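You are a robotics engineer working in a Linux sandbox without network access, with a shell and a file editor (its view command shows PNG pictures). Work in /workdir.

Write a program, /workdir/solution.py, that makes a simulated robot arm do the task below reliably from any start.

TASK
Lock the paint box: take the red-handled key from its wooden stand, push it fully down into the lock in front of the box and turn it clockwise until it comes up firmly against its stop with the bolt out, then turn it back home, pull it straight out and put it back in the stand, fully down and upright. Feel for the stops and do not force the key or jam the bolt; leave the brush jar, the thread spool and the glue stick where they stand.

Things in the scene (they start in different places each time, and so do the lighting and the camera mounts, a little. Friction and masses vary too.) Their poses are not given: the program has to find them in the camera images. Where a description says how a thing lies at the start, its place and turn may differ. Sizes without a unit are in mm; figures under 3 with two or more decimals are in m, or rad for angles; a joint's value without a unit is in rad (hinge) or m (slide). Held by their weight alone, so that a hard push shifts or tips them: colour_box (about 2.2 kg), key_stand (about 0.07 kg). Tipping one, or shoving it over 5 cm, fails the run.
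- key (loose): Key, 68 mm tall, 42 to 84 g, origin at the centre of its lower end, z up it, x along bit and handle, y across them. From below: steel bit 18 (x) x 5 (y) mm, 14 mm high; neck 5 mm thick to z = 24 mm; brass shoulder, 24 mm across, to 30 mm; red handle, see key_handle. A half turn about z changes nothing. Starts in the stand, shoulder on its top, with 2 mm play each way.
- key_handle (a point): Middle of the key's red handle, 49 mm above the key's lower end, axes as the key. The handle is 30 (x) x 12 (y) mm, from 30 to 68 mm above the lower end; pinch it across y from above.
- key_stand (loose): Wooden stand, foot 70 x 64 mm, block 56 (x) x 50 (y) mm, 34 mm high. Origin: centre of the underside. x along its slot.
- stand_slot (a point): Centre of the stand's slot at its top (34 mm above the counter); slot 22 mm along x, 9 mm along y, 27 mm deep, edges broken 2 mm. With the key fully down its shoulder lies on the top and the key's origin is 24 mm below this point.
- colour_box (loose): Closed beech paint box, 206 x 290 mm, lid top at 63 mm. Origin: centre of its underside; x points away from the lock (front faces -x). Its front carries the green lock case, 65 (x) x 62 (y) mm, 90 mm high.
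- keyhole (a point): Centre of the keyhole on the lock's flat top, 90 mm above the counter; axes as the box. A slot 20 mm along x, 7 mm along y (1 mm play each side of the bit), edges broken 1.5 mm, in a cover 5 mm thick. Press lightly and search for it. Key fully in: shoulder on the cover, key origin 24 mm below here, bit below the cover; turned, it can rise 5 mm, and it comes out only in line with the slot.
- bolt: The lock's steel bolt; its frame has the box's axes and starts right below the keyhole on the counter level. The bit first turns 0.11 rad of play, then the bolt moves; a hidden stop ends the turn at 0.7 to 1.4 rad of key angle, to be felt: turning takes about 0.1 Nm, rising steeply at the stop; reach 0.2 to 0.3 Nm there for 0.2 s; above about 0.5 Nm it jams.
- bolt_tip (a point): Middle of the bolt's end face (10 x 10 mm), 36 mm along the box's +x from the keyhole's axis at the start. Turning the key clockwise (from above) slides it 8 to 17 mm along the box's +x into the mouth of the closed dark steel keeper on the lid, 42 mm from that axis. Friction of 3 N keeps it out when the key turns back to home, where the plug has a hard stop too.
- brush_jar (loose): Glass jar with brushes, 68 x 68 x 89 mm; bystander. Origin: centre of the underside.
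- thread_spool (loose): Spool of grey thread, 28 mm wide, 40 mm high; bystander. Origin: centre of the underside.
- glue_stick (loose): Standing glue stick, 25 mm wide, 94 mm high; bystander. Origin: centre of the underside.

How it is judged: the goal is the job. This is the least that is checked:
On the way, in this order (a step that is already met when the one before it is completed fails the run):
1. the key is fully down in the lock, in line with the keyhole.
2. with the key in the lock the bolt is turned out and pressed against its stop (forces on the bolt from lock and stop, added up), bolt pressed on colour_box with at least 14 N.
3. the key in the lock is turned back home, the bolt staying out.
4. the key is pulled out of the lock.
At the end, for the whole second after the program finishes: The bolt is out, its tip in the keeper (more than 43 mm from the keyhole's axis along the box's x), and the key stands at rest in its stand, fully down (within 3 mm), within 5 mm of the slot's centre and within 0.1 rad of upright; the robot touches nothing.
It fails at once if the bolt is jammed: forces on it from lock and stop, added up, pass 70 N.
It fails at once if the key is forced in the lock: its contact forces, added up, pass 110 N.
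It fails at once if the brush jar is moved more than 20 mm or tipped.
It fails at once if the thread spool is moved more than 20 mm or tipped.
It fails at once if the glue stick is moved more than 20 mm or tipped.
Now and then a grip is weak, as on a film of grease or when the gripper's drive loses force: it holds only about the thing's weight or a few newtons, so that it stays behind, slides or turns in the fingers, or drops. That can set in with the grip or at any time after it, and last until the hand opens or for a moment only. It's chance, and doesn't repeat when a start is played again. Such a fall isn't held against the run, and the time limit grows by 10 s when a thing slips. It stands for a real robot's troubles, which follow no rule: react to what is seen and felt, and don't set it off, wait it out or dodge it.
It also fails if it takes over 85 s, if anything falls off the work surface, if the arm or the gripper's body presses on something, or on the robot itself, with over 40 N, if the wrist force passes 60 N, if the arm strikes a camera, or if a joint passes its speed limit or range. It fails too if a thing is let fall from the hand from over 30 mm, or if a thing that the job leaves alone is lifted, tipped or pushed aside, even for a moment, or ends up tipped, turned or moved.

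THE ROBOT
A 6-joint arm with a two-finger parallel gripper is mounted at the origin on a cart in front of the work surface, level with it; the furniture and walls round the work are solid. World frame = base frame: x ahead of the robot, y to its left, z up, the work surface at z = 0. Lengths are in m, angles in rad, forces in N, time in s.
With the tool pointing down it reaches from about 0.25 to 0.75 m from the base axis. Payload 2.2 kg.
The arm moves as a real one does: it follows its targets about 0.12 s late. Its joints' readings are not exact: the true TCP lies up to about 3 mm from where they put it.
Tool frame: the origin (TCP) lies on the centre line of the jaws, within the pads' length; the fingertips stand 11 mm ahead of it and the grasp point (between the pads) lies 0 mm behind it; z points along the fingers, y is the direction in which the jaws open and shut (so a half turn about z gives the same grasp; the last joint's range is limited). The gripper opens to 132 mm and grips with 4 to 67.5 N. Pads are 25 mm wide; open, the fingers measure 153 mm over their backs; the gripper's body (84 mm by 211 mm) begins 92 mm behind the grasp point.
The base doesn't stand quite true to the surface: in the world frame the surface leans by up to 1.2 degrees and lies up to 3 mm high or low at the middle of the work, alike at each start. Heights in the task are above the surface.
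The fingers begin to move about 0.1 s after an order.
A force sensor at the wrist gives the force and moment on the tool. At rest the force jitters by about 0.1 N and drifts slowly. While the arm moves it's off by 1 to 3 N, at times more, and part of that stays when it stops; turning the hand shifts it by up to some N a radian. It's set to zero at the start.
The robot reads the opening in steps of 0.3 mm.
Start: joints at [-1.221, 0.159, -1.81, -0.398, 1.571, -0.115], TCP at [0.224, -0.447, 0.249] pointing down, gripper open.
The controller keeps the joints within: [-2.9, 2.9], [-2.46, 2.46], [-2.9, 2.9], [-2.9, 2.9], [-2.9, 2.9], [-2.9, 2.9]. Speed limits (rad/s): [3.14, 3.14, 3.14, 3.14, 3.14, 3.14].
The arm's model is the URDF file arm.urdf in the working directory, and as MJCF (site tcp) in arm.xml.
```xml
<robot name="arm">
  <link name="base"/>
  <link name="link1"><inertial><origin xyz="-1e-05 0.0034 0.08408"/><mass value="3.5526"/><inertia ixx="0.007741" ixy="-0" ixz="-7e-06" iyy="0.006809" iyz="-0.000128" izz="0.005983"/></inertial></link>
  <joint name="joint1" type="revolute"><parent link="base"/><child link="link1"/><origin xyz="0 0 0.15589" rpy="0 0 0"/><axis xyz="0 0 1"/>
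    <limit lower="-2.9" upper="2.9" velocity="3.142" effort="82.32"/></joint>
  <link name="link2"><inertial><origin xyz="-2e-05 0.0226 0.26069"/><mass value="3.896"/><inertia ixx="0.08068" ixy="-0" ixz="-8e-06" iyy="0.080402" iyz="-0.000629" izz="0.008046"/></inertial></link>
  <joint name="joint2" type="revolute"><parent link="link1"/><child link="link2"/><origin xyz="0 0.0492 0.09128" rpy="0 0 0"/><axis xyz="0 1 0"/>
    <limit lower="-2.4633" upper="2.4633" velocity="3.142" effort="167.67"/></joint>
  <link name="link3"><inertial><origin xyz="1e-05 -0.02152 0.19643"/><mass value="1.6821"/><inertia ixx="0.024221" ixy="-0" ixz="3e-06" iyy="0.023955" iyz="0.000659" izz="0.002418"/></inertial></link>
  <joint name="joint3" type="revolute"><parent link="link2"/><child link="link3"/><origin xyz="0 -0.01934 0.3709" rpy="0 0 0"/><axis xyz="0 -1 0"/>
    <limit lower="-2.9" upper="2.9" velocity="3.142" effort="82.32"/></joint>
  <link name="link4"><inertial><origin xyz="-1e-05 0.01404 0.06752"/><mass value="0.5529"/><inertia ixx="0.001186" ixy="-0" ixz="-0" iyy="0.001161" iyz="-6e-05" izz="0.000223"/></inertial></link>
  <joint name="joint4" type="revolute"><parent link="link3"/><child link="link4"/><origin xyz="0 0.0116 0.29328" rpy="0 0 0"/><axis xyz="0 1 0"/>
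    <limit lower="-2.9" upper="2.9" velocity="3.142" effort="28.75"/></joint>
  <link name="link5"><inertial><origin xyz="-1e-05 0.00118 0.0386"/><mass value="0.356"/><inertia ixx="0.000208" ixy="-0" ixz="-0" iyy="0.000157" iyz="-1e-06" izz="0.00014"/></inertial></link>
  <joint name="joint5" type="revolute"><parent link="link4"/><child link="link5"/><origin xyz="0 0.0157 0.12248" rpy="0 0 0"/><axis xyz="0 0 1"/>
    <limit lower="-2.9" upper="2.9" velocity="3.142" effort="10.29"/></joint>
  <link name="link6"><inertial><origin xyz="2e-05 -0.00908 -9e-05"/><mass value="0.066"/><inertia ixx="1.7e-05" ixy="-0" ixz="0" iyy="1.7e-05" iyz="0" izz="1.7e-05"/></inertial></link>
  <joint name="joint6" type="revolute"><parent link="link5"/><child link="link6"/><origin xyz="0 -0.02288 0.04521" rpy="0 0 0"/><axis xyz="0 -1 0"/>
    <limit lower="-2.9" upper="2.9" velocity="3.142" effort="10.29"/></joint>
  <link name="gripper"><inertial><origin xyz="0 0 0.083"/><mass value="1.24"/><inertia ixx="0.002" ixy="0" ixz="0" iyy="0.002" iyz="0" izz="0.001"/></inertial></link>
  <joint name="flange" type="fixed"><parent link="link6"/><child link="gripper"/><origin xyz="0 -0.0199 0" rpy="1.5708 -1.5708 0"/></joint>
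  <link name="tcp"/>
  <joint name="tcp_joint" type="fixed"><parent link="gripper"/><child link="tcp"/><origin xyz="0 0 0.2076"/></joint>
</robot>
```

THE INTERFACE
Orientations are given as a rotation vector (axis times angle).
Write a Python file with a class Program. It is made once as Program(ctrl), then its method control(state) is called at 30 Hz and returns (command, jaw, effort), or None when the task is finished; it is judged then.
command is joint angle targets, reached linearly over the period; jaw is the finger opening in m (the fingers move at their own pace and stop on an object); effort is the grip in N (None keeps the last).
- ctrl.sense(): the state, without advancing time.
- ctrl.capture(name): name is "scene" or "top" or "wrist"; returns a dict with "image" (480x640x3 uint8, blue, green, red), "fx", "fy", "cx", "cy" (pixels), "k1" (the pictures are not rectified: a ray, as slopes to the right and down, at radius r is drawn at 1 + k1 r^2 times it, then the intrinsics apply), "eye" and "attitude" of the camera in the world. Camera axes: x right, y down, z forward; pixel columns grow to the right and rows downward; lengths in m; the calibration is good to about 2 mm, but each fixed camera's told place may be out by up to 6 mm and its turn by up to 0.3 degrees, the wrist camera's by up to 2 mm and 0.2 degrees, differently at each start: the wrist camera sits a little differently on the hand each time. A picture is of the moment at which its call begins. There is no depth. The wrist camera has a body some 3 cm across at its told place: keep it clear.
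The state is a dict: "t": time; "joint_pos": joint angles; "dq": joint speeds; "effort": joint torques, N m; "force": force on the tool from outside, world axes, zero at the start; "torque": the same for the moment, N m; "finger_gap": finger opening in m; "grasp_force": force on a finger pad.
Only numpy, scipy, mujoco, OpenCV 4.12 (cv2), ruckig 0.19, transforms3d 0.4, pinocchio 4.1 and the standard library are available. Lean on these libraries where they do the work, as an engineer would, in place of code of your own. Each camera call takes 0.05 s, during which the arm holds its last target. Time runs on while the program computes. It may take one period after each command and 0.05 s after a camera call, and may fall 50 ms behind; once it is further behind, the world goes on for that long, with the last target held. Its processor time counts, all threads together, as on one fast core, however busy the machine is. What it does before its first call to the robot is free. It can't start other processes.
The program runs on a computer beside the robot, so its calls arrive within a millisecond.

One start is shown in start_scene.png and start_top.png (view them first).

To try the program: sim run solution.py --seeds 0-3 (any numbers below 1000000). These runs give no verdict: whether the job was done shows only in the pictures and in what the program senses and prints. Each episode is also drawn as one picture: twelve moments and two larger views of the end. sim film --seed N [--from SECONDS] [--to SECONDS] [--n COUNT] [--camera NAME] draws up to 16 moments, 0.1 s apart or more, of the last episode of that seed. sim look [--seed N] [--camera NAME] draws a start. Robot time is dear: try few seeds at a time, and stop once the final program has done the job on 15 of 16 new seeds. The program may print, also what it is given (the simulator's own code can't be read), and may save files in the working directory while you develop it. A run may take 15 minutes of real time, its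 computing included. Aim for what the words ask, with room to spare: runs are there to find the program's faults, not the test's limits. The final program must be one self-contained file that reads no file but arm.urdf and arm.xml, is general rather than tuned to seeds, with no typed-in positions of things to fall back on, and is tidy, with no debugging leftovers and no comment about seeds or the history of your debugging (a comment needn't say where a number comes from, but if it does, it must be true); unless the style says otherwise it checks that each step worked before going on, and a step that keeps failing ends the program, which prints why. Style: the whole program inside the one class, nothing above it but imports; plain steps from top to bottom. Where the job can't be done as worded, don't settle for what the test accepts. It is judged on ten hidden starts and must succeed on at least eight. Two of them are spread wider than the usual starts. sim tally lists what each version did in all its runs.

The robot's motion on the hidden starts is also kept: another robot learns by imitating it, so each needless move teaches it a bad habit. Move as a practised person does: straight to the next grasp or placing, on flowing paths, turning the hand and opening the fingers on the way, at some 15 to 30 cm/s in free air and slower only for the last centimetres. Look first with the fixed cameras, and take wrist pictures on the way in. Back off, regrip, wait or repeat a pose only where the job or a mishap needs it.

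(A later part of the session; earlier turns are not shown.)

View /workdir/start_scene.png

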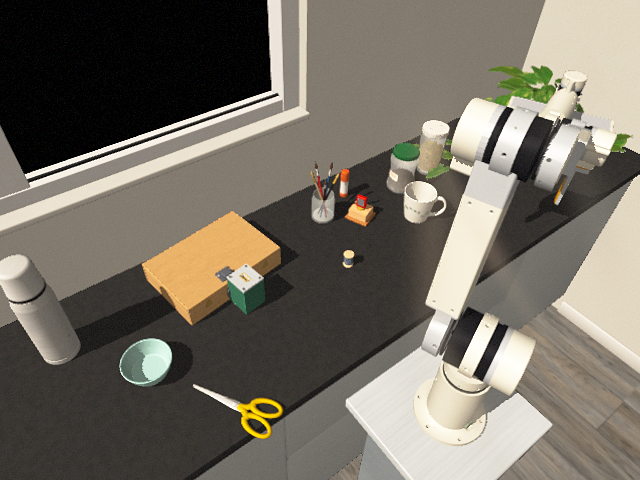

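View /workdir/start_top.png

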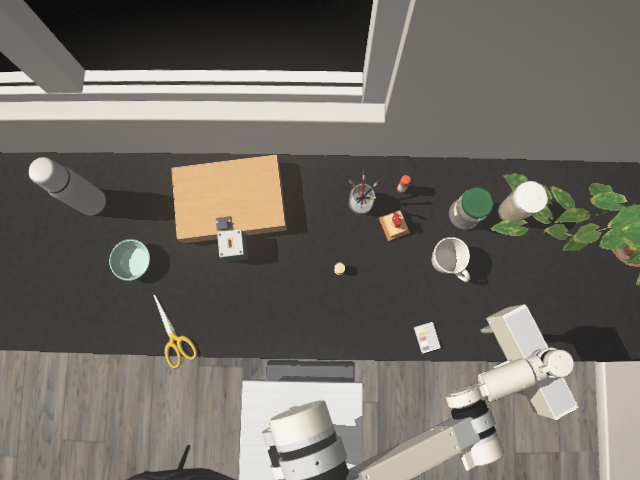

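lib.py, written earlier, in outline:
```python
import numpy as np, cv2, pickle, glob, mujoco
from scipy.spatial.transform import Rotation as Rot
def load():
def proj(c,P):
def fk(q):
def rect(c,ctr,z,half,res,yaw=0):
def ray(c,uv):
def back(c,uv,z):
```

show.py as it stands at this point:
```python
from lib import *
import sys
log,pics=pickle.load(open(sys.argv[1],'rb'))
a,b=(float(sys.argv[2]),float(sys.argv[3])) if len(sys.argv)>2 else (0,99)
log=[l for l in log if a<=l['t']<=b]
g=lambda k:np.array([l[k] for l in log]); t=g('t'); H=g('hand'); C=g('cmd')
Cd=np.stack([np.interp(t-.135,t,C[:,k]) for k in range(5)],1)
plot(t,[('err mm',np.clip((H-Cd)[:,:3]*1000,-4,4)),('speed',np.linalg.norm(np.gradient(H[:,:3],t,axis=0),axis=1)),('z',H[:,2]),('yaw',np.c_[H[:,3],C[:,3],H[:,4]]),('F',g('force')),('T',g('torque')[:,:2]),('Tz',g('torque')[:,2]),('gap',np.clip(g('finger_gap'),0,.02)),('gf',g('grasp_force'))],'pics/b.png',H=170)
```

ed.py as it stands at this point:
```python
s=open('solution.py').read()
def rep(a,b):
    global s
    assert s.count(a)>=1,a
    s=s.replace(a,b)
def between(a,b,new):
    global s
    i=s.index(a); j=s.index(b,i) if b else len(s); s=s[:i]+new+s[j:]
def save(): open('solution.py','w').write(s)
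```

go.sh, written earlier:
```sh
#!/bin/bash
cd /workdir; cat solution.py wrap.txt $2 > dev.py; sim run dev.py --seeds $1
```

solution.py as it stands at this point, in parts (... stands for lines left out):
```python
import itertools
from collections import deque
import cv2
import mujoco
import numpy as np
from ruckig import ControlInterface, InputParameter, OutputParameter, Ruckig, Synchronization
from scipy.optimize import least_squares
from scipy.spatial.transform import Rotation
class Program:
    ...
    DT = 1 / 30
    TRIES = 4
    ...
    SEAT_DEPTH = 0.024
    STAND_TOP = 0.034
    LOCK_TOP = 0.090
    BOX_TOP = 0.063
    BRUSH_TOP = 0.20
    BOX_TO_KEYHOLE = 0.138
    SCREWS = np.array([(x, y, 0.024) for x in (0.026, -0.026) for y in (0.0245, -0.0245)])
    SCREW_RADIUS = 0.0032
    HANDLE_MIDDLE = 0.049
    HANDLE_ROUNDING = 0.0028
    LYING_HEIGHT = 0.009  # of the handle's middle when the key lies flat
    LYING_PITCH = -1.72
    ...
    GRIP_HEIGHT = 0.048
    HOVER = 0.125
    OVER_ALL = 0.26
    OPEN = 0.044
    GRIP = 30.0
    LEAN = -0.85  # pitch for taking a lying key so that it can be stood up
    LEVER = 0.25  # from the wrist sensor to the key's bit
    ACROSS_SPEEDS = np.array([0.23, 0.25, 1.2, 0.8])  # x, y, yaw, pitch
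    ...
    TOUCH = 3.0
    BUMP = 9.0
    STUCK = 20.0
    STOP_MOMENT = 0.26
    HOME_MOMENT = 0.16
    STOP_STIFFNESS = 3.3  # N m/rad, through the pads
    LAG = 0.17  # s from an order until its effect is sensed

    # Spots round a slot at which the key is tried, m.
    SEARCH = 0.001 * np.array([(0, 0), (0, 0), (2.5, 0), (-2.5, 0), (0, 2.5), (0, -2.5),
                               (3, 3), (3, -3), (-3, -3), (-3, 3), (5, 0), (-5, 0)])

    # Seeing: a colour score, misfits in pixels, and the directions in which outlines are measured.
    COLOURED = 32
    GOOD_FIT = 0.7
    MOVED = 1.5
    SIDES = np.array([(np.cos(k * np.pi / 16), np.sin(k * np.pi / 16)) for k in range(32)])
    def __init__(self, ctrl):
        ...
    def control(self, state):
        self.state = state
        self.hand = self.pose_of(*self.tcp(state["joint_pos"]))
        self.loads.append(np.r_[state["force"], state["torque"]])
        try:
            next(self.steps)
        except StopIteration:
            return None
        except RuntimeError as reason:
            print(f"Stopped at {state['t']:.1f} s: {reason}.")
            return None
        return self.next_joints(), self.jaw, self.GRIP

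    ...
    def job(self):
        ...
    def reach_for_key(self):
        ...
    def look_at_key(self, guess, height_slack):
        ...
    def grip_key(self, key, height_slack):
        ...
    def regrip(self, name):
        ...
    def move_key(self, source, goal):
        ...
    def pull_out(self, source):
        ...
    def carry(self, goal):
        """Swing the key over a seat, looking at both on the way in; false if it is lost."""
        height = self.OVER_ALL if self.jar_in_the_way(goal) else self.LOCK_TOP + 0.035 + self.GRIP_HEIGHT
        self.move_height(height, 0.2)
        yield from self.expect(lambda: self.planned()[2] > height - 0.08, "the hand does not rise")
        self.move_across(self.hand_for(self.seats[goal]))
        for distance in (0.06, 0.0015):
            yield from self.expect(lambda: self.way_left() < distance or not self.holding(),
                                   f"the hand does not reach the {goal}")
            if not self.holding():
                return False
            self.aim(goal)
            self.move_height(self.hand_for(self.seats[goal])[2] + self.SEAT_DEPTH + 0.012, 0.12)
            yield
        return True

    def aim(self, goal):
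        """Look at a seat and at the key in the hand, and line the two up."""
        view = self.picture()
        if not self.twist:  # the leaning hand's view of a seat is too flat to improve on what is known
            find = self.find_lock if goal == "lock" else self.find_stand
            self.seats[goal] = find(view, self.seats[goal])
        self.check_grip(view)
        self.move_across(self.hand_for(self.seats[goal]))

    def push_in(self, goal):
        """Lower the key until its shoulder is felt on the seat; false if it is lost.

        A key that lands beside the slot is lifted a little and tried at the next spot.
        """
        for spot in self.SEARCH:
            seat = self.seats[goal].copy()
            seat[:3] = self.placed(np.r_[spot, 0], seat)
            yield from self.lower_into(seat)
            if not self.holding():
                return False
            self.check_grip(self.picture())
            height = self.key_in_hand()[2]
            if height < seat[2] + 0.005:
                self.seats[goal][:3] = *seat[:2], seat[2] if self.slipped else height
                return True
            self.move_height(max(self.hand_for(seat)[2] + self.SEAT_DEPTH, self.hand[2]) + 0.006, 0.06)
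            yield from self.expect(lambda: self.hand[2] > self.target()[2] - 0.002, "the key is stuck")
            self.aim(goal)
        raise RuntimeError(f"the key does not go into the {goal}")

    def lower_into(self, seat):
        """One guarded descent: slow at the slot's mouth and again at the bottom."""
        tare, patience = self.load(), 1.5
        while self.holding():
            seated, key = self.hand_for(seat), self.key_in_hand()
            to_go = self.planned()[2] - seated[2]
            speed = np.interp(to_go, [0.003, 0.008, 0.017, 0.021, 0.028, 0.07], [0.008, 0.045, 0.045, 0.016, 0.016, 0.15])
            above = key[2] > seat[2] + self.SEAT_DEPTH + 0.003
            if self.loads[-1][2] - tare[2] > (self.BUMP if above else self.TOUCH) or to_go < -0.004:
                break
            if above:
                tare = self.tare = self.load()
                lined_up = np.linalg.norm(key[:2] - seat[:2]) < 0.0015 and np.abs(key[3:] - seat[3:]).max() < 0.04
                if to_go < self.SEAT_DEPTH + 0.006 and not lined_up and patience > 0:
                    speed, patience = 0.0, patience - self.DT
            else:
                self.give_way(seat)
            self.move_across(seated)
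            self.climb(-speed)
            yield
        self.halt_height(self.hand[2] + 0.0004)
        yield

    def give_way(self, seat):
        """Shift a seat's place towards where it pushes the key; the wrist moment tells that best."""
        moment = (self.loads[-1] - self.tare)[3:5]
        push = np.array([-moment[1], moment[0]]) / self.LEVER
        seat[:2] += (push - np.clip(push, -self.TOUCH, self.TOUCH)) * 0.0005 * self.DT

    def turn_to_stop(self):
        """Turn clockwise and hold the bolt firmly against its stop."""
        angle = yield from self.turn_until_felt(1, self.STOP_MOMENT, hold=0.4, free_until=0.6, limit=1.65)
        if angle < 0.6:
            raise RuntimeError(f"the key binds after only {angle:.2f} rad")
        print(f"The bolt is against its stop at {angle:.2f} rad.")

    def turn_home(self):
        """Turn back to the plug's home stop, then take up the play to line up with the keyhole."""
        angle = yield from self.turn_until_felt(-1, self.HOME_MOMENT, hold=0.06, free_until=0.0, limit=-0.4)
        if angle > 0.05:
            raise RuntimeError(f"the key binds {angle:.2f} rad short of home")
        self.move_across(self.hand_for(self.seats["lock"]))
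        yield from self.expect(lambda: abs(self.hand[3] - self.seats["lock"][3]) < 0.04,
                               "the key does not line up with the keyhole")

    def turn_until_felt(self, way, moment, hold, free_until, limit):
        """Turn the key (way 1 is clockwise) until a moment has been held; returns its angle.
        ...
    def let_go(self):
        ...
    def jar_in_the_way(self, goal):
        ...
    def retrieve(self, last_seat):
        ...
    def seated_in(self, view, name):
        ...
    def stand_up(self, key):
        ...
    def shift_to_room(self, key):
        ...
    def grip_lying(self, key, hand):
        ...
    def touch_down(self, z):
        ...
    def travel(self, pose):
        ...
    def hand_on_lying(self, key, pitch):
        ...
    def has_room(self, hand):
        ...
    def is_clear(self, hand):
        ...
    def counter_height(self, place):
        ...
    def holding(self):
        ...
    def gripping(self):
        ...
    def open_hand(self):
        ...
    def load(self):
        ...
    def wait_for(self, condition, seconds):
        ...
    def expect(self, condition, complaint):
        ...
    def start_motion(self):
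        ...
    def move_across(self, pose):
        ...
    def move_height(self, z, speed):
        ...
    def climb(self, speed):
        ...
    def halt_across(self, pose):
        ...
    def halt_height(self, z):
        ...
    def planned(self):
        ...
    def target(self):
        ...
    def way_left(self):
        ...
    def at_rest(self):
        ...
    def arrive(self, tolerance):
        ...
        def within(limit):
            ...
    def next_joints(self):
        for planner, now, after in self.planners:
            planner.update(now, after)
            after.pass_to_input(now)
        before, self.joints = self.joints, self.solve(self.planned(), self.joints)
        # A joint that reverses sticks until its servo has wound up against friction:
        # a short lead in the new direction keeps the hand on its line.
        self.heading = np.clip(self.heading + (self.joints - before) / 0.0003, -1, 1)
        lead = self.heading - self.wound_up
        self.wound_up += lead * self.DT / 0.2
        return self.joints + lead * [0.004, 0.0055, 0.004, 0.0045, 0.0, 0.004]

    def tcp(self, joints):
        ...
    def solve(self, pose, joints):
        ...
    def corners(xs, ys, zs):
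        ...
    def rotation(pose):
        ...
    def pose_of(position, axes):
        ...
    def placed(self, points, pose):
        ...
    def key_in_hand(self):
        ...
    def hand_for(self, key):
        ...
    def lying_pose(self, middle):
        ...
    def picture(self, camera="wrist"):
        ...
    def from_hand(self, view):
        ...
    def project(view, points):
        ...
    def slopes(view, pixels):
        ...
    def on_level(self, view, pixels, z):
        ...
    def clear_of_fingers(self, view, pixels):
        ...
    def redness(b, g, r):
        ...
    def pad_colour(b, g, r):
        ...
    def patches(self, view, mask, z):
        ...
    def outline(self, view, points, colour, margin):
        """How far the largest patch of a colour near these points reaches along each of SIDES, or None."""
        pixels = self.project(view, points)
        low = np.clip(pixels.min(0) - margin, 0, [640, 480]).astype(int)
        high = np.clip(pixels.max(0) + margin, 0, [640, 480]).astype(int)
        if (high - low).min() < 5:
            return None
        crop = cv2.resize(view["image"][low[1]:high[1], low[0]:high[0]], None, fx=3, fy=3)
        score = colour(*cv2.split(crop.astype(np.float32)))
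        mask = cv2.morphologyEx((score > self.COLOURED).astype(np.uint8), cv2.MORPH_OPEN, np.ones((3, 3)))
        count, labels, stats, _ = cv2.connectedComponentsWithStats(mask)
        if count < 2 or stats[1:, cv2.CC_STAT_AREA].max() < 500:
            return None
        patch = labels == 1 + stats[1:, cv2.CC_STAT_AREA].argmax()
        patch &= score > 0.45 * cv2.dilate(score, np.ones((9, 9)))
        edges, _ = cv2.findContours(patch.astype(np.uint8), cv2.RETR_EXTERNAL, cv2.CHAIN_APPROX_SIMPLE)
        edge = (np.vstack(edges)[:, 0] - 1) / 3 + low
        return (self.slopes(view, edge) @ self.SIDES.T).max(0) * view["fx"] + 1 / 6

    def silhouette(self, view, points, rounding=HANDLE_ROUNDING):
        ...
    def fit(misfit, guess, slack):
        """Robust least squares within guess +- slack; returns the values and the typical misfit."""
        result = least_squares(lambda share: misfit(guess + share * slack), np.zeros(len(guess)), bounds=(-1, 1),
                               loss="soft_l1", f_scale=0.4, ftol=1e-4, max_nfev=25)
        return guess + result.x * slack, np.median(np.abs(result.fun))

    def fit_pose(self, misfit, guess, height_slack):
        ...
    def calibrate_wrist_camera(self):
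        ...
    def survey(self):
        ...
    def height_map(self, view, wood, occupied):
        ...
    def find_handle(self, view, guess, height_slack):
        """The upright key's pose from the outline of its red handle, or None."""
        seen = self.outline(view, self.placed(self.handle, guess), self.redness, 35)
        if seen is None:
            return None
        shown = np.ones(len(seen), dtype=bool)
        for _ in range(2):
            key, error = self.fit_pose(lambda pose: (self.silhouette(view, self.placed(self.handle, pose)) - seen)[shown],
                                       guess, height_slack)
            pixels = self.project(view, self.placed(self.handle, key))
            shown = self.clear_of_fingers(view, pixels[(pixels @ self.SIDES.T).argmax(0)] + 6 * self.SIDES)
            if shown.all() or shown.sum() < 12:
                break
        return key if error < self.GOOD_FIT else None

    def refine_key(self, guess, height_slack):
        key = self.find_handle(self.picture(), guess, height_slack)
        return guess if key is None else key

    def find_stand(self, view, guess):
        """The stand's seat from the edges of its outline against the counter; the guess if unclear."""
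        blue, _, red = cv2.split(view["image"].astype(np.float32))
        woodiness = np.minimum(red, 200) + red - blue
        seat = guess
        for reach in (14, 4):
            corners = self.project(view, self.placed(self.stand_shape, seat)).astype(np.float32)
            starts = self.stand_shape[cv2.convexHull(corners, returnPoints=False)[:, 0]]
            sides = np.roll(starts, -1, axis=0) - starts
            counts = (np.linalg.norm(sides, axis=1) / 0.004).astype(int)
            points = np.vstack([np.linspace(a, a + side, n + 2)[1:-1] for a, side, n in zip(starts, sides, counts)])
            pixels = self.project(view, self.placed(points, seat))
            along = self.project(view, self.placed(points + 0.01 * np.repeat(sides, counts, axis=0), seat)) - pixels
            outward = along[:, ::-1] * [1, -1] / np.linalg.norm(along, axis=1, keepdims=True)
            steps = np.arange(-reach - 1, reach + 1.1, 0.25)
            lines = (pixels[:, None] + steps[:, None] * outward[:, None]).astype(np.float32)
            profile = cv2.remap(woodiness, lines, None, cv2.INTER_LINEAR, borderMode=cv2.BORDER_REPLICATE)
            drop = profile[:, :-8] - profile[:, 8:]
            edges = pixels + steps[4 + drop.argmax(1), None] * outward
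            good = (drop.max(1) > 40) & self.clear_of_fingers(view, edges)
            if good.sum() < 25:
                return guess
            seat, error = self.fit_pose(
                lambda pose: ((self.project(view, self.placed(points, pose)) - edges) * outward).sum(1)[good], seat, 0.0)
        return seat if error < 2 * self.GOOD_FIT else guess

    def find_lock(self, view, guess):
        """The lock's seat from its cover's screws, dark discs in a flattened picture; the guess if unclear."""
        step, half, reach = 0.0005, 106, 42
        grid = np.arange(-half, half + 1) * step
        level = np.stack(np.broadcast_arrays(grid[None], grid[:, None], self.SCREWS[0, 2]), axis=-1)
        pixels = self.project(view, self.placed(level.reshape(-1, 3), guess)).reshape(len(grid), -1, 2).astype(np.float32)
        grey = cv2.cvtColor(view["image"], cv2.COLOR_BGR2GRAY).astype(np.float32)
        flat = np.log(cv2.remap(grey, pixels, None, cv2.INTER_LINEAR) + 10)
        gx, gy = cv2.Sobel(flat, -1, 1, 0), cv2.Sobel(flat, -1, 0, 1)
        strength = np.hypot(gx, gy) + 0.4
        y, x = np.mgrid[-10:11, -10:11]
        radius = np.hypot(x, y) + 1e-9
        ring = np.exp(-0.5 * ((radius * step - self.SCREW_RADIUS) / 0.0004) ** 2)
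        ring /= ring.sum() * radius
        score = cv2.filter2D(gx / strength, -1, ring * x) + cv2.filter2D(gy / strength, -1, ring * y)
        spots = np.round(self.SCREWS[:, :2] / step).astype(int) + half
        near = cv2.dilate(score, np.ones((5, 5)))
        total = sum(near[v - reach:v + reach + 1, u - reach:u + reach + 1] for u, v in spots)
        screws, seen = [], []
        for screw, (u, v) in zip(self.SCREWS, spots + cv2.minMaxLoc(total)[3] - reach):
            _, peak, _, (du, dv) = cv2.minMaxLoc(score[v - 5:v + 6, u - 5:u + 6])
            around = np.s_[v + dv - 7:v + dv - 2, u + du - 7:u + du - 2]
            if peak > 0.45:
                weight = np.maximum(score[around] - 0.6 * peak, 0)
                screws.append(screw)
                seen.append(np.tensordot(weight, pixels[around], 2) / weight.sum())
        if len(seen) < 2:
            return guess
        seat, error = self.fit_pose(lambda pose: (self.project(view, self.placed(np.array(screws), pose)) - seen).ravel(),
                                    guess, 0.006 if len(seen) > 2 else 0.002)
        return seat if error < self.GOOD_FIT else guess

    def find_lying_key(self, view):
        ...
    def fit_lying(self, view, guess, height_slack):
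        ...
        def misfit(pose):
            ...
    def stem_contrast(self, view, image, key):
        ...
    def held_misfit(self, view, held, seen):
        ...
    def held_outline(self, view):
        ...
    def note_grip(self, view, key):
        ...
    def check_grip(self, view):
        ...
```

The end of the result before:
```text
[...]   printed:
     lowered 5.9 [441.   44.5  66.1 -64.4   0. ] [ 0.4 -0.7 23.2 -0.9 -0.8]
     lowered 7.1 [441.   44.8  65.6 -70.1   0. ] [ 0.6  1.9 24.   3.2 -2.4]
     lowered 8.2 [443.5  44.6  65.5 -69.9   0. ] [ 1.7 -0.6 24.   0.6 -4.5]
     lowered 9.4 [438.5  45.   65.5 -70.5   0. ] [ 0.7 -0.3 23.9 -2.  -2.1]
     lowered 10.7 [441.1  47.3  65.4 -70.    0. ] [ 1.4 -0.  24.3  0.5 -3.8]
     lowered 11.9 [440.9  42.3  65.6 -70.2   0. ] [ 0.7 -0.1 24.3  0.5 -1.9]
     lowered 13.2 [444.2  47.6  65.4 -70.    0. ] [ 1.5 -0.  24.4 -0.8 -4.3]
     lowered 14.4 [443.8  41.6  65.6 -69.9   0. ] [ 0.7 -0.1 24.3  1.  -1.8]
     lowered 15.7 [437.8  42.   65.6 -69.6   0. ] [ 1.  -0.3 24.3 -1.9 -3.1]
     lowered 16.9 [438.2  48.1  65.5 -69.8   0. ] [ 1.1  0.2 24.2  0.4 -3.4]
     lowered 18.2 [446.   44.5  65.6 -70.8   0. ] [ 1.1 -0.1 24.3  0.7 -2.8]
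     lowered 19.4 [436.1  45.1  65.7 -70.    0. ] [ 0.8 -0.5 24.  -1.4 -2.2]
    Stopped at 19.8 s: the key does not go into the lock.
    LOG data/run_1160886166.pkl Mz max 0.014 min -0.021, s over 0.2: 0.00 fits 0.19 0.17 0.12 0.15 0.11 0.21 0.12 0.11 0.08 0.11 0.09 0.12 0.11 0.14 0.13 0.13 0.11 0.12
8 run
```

```bash
cd /workdir; python - <<'E'
from lib import *
log,pics=pickle.load(open('data/run_1160886166.pkl','rb'))
a=np.hstack([pics[i]['image'] for i in (1,7,8)])
b=np.hstack([cv2.resize(pics[i]['image'][200:400,200:360],None,fx=2.4,fy=2.4,interpolation=cv2.INTER_CUBIC) for i in (4,5,6,9,10)])
log,pics=pickle.load(open('data/run_1148229062.pkl','rb'))
c=np.hstack([pics[i]['image'] for i in (7,8,11)])
cv2.imwrite('pics/a.png',np.vstack([a,b,c]))
E
python show.py data/run_1160886166.pkl 0 9
```

View /workdir/pics/a.png

View /workdir/pics/b.png

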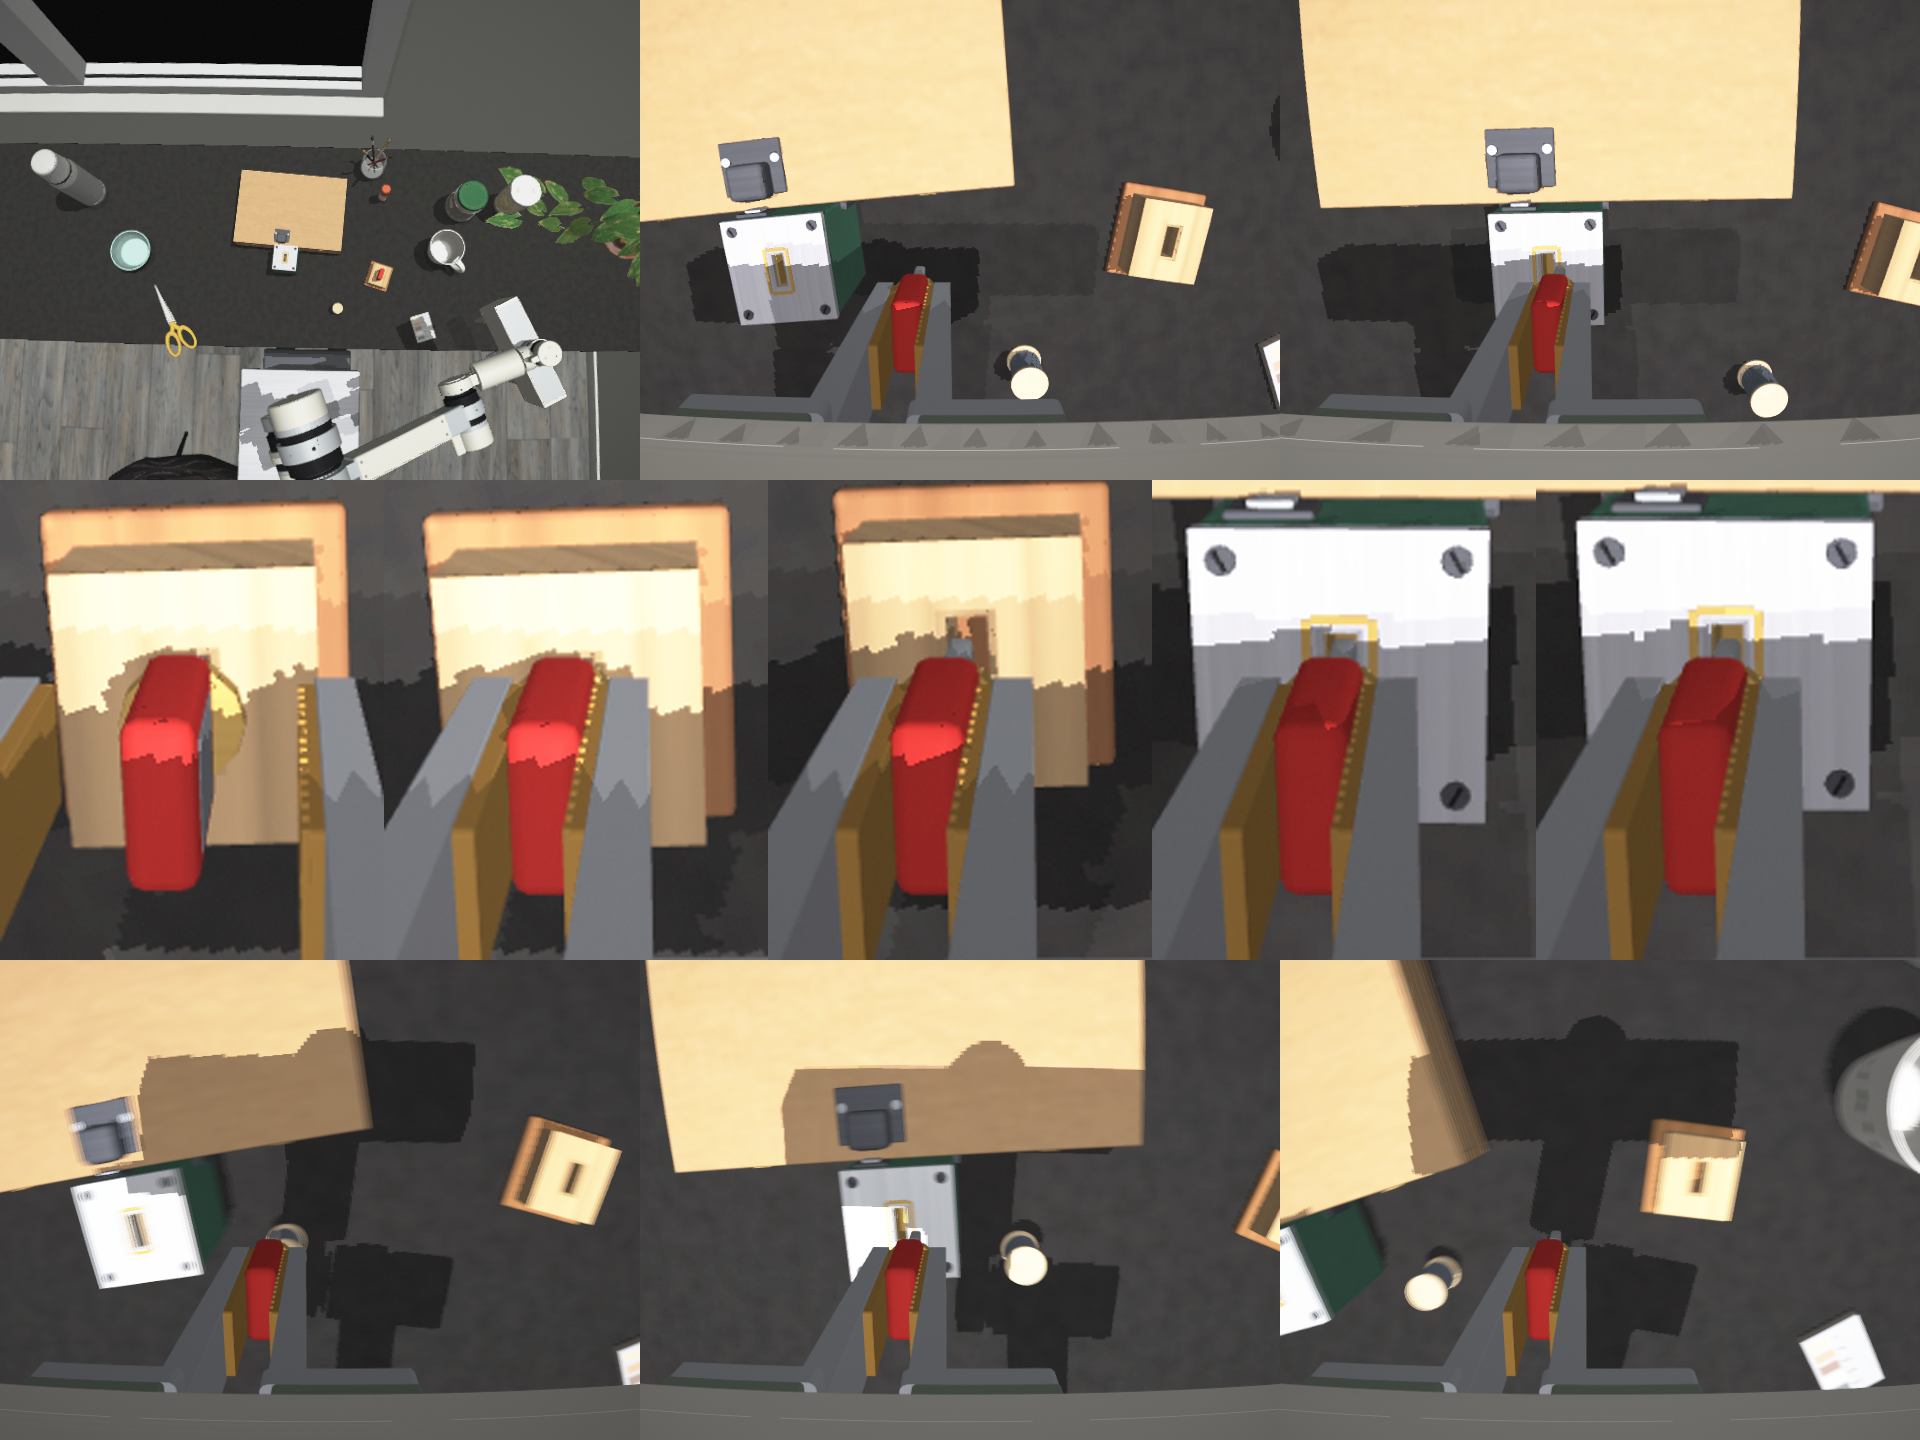

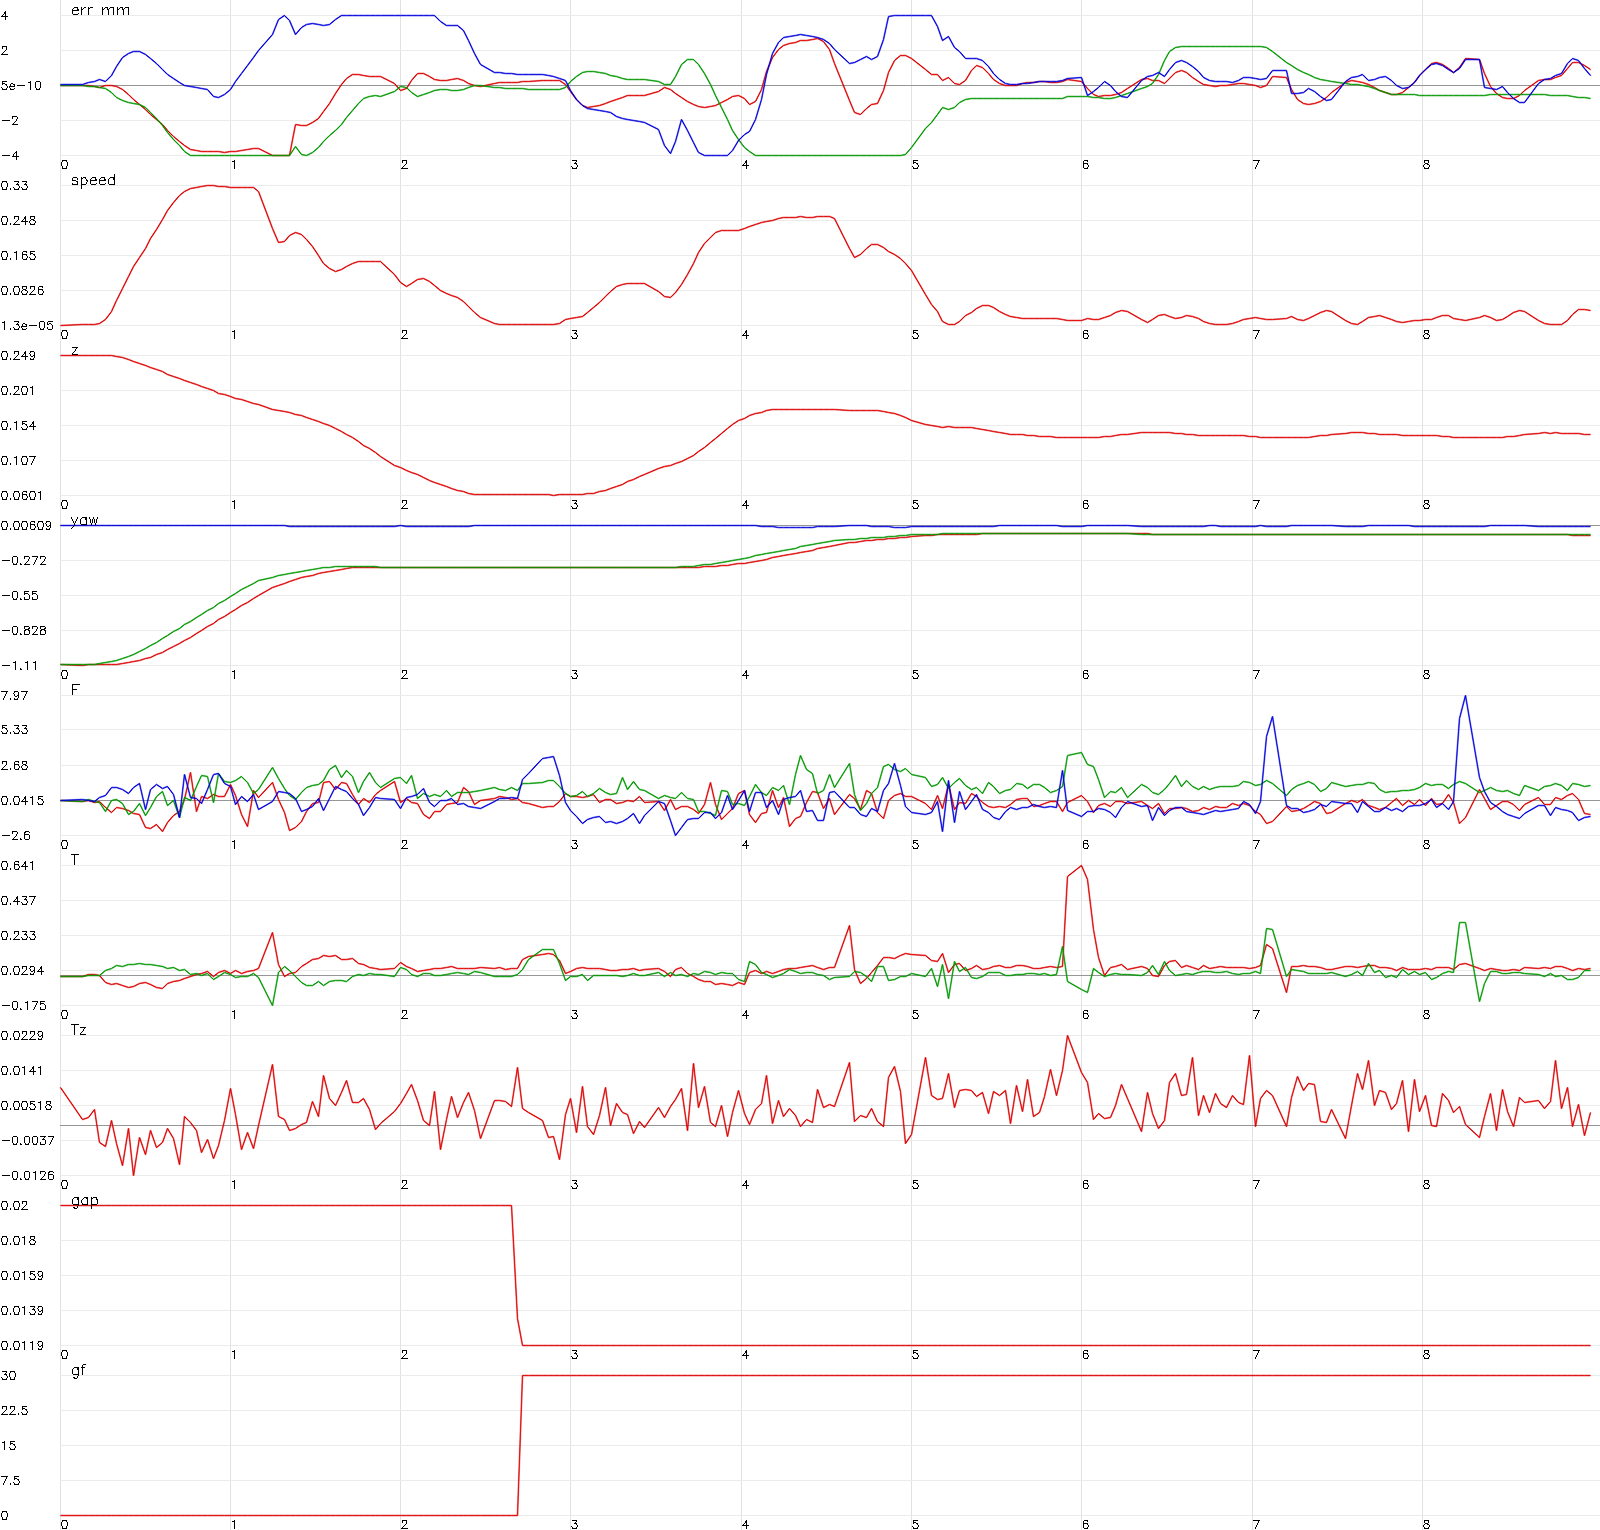

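```bash
cd /workdir; python - <<'E'
from ed import *
between("    def lower_into","    def turn_to_stop",'''    def lower_into(self, seat):
        """One guarded descent, slow at the slot's mouth and again at the bottom.

        A key that catches on the way is pressed lightly and follows the slot's edges.
        """
        tare, patience, lowest, stalled = self.load(), 1.5, np.inf, 0.0
        while self.holding() and stalled < 1.2:
            seated, key = self.hand_for(seat), self.key_in_hand()
            to_go, height = self.planned()[2] - seated[2], key[2] - seat[2]
            speed = np.interp(to_go, [0.003, 0.008, 0.017, 0.021, 0.028, 0.07], [0.008, 0.045, 0.045, 0.016, 0.016, 0.15])
            push = self.loads[-1][2] - tare[2]
            if height > self.SEAT_DEPTH + 0.003:
                if push > self.BUMP:
                    break
                tare = self.tare = self.load()
                lined_up = np.linalg.norm(key[:2] - seat[:2]) < 0.0012 and np.abs(key[3:] - seat[3:]).max() < 0.04
                if to_go < self.SEAT_DEPTH + 0.006 and not lined_up and patience > 0:
                    speed, patience = 0.0, patience - self.DT
            elif to_go < -0.004 or (push > self.TOUCH and height < 0.004):
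                break
            elif push > self.TOUCH:
                self.halt_height(self.hand[2] - 0.001)
                self.give_way(seat, beyond=0.7, rate=0.002)
                speed, stalled = 0.0, stalled + self.DT
            else:
                self.give_way(seat)
            if height < lowest - 0.0005:
                lowest, stalled = height, 0.0
            self.move_across(seated)
            self.climb(-speed)
            yield
        self.halt_height(self.hand[2] + 0.0004)
        yield

    def give_way(self, seat, beyond=TOUCH, rate=0.0005):
        """Shift a seat's place (m/s per N) towards where it pushes the key; the wrist moment tells that best."""
        moment = (self.loads[-1] - self.tare)[3:5]
        push = np.array([-moment[1], moment[0]]) / self.LEVER
        if not self.twist:
            seat[:2] += (push - np.clip(push, -beyond, beyond)) * rate * self.DT

''')
rep("[0.004, 0.0055, 0.004, 0.0045, 0.0, 0.004]","[0.0, 0.0055, 0.004, 0.0045, 0.0, 0.004]")
between("        for distance in (0.06, 0.0015)","    def push_in",'''        for distance in (0.06, 0.0015):
            yield from self.expect(lambda: self.way_left() < distance or not self.holding(),
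                                   f"the hand does not reach the {goal}")
            if not self.holding():
                return False
            seen = self.aim(goal)
            over_mouth = self.hand_for(self.seats[goal])[2] + self.SEAT_DEPTH + 0.010
            self.move_height(over_mouth, np.clip((height - over_mouth) / 0.5, 0.03, 0.13))
            yield
        if not seen:
            yield from self.wait_for(lambda: np.linalg.norm((self.target() - self.hand)[:2]) < 0.002, 1.0)
            self.aim(goal)
        return True

    def aim(self, goal):
        """Look at a seat and at the key in the hand and line the two up; true if the seat was seen well."""
        view = self.picture()
        find = self.find_lock if goal == "lock" else self.find_stand
        seat = None if self.twist else find(view, self.seats[goal])  # a leaning hand's view is too flat
        if seat is not None:
            self.seats[goal] = seat
        self.check_grip(view)
        self.move_across(self.hand_for(self.seats[goal]))
        return seat is not None

''')
rep("; the guess if unclear.",", or None.")
rep("                return guess\n            seat, error","                return None\n            seat, error")
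rep("2 * self.GOOD_FIT else guess","2 * self.GOOD_FIT else None")
rep("        if len(seen) < 2:\n            return guess","        if len(seen) < 2:\n            return None")
rep("return seat if error < self.GOOD_FIT else guess","return seat if error < self.GOOD_FIT else None")
rep("(0, 0), (0, 0), (2.5, 0), (-2.5, 0), (0, 2.5), (0, -2.5),\n                               (3, 3), (3, -3), (-3, -3), (-3, 3), (5, 0), (-5, 0)","(0, 0), (0, 0), (0, 3), (0, -3), (3, 0), (-3, 0), (3, 3), (3, -3), (-3, -3), (-3, 3)")
save()
E
cat > ins.txt <<'E'
_B2 = Program
class Program(_B2):
    def turn_to_stop(s):
        true = s.seats['lock'].copy()
        for off in [(0, 1.6), (0, -2.1), (2.0, 0), (-2.0, 0), (1.6, -1.6), (0, 4)]:
            yield from s.pull_out('lock')
            s.seats['lock'] = true + np.r_[off, 0, 0, 0] * .001
            s.move_height(s.hand_for(true)[2] + .036, .1); s.move_across(s.hand_for(s.seats['lock']))
            yield from s.arrive(.001)
            print('offset', off, round(s.state['t'], 1))
            yield from s.push_in('lock')
            print('   seat now', ((s.seats['lock'] - true) * 1e3).round(1))
        raise RuntimeError('done')
E
./go.sh 27 ins.txt | tee o2.txt; python show.py $(grep LOG o2.txt | awk '{print $2}') 5 40
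```

View /workdir/pics/b.png

```text
seed 27: ran (38.83 s)
  peaks (forces smoothed over 0.04 s; joint_speed as a share of its limit): {'wrist_N': 7.71, 'joint_speed': 0.23}
  printed:
     lowered 7.0 [441.   44.6  66.  -66.9   0. ] [ 0.5  0.2  0.2  0.4 -1.7]
    offset (0, 1.6) 8.4
     lowered 10.2 [441.   46.2  66.1 -66.9   0. ] [ 0.5 -0.2 -0.1 -0.1 -1.6]
       seat now [ 0.   1.6 -0.1  0.   0. ]
    offset (0, -2.1) 11.7
     lowered 13.6 [441.   42.5  66.1 -66.9   0. ] [ 1.4 -0.1 23.8  0.1 -4.2]
     lowered 16.4 [441.   44.9  65.5 -70.6   0. ] [ 0.6 -0.1  0.6  0.  -1.9]
       seat now [ 0.   0.3  0.  -3.7  0. ]
    offset (2.0, 0) 17.8
     lowered 19.8 [443.   44.6  66.1 -66.9   0. ] [ 1.   0.2 23.4  0.5 -2.9]
     lowered 22.0 [441.1  44.8  65.8 -69.9   0. ] [ 0.8  0.2  0.3  0.3 -2.3]
       seat now [ 0.1  0.2 -0.  -3.   0. ]
    offset (-2.0, 0) 23.4
     lowered 25.3 [439.   44.6  66.1 -66.9   0. ] [ 0.4 -0.2 -0.1 -0.5 -0.1]
       seat now [-1.6  0.  -0.1  0.   0. ]
    offset (1.6, -1.6) 26.6
     lowered 28.6 [442.6  43.   66.1 -66.9   0. ] [ 1.4 -0.1 23.7 -0.1 -4.2]
     lowered 31.4 [439.5  45.   65.4 -71.2   0. ] [ 0.8 -0.   0.7  0.  -2.3]
       seat now [-1.5  0.4 -0.  -4.3  0. ]
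    offset (0, 4) 32.8
     lowered 34.8 [441.   48.6  66.1 -66.9   0. ] [ 1.4  0.  23.7  0.2 -4.1]
     lowered 37.5 [439.5  44.9  65.5 -69.9   0. ] [ 0.6 -0.1  0.6 -0.1 -1.9]
       seat now [-1.5  0.3 -0.  -3.   0. ]
    Stopped at 37.5 s: done.
    LOG data/run_1360709673.pkl Mz max 0.009 min -0.024, s over 0.2: 0.00 fits 0.19 0.17 0.14 0.15 0.11 0.17 0.11 0.12 0.10 0.09
seed 27 drawn, picture: /workdir/pics/film_50_27.png
1 run
```

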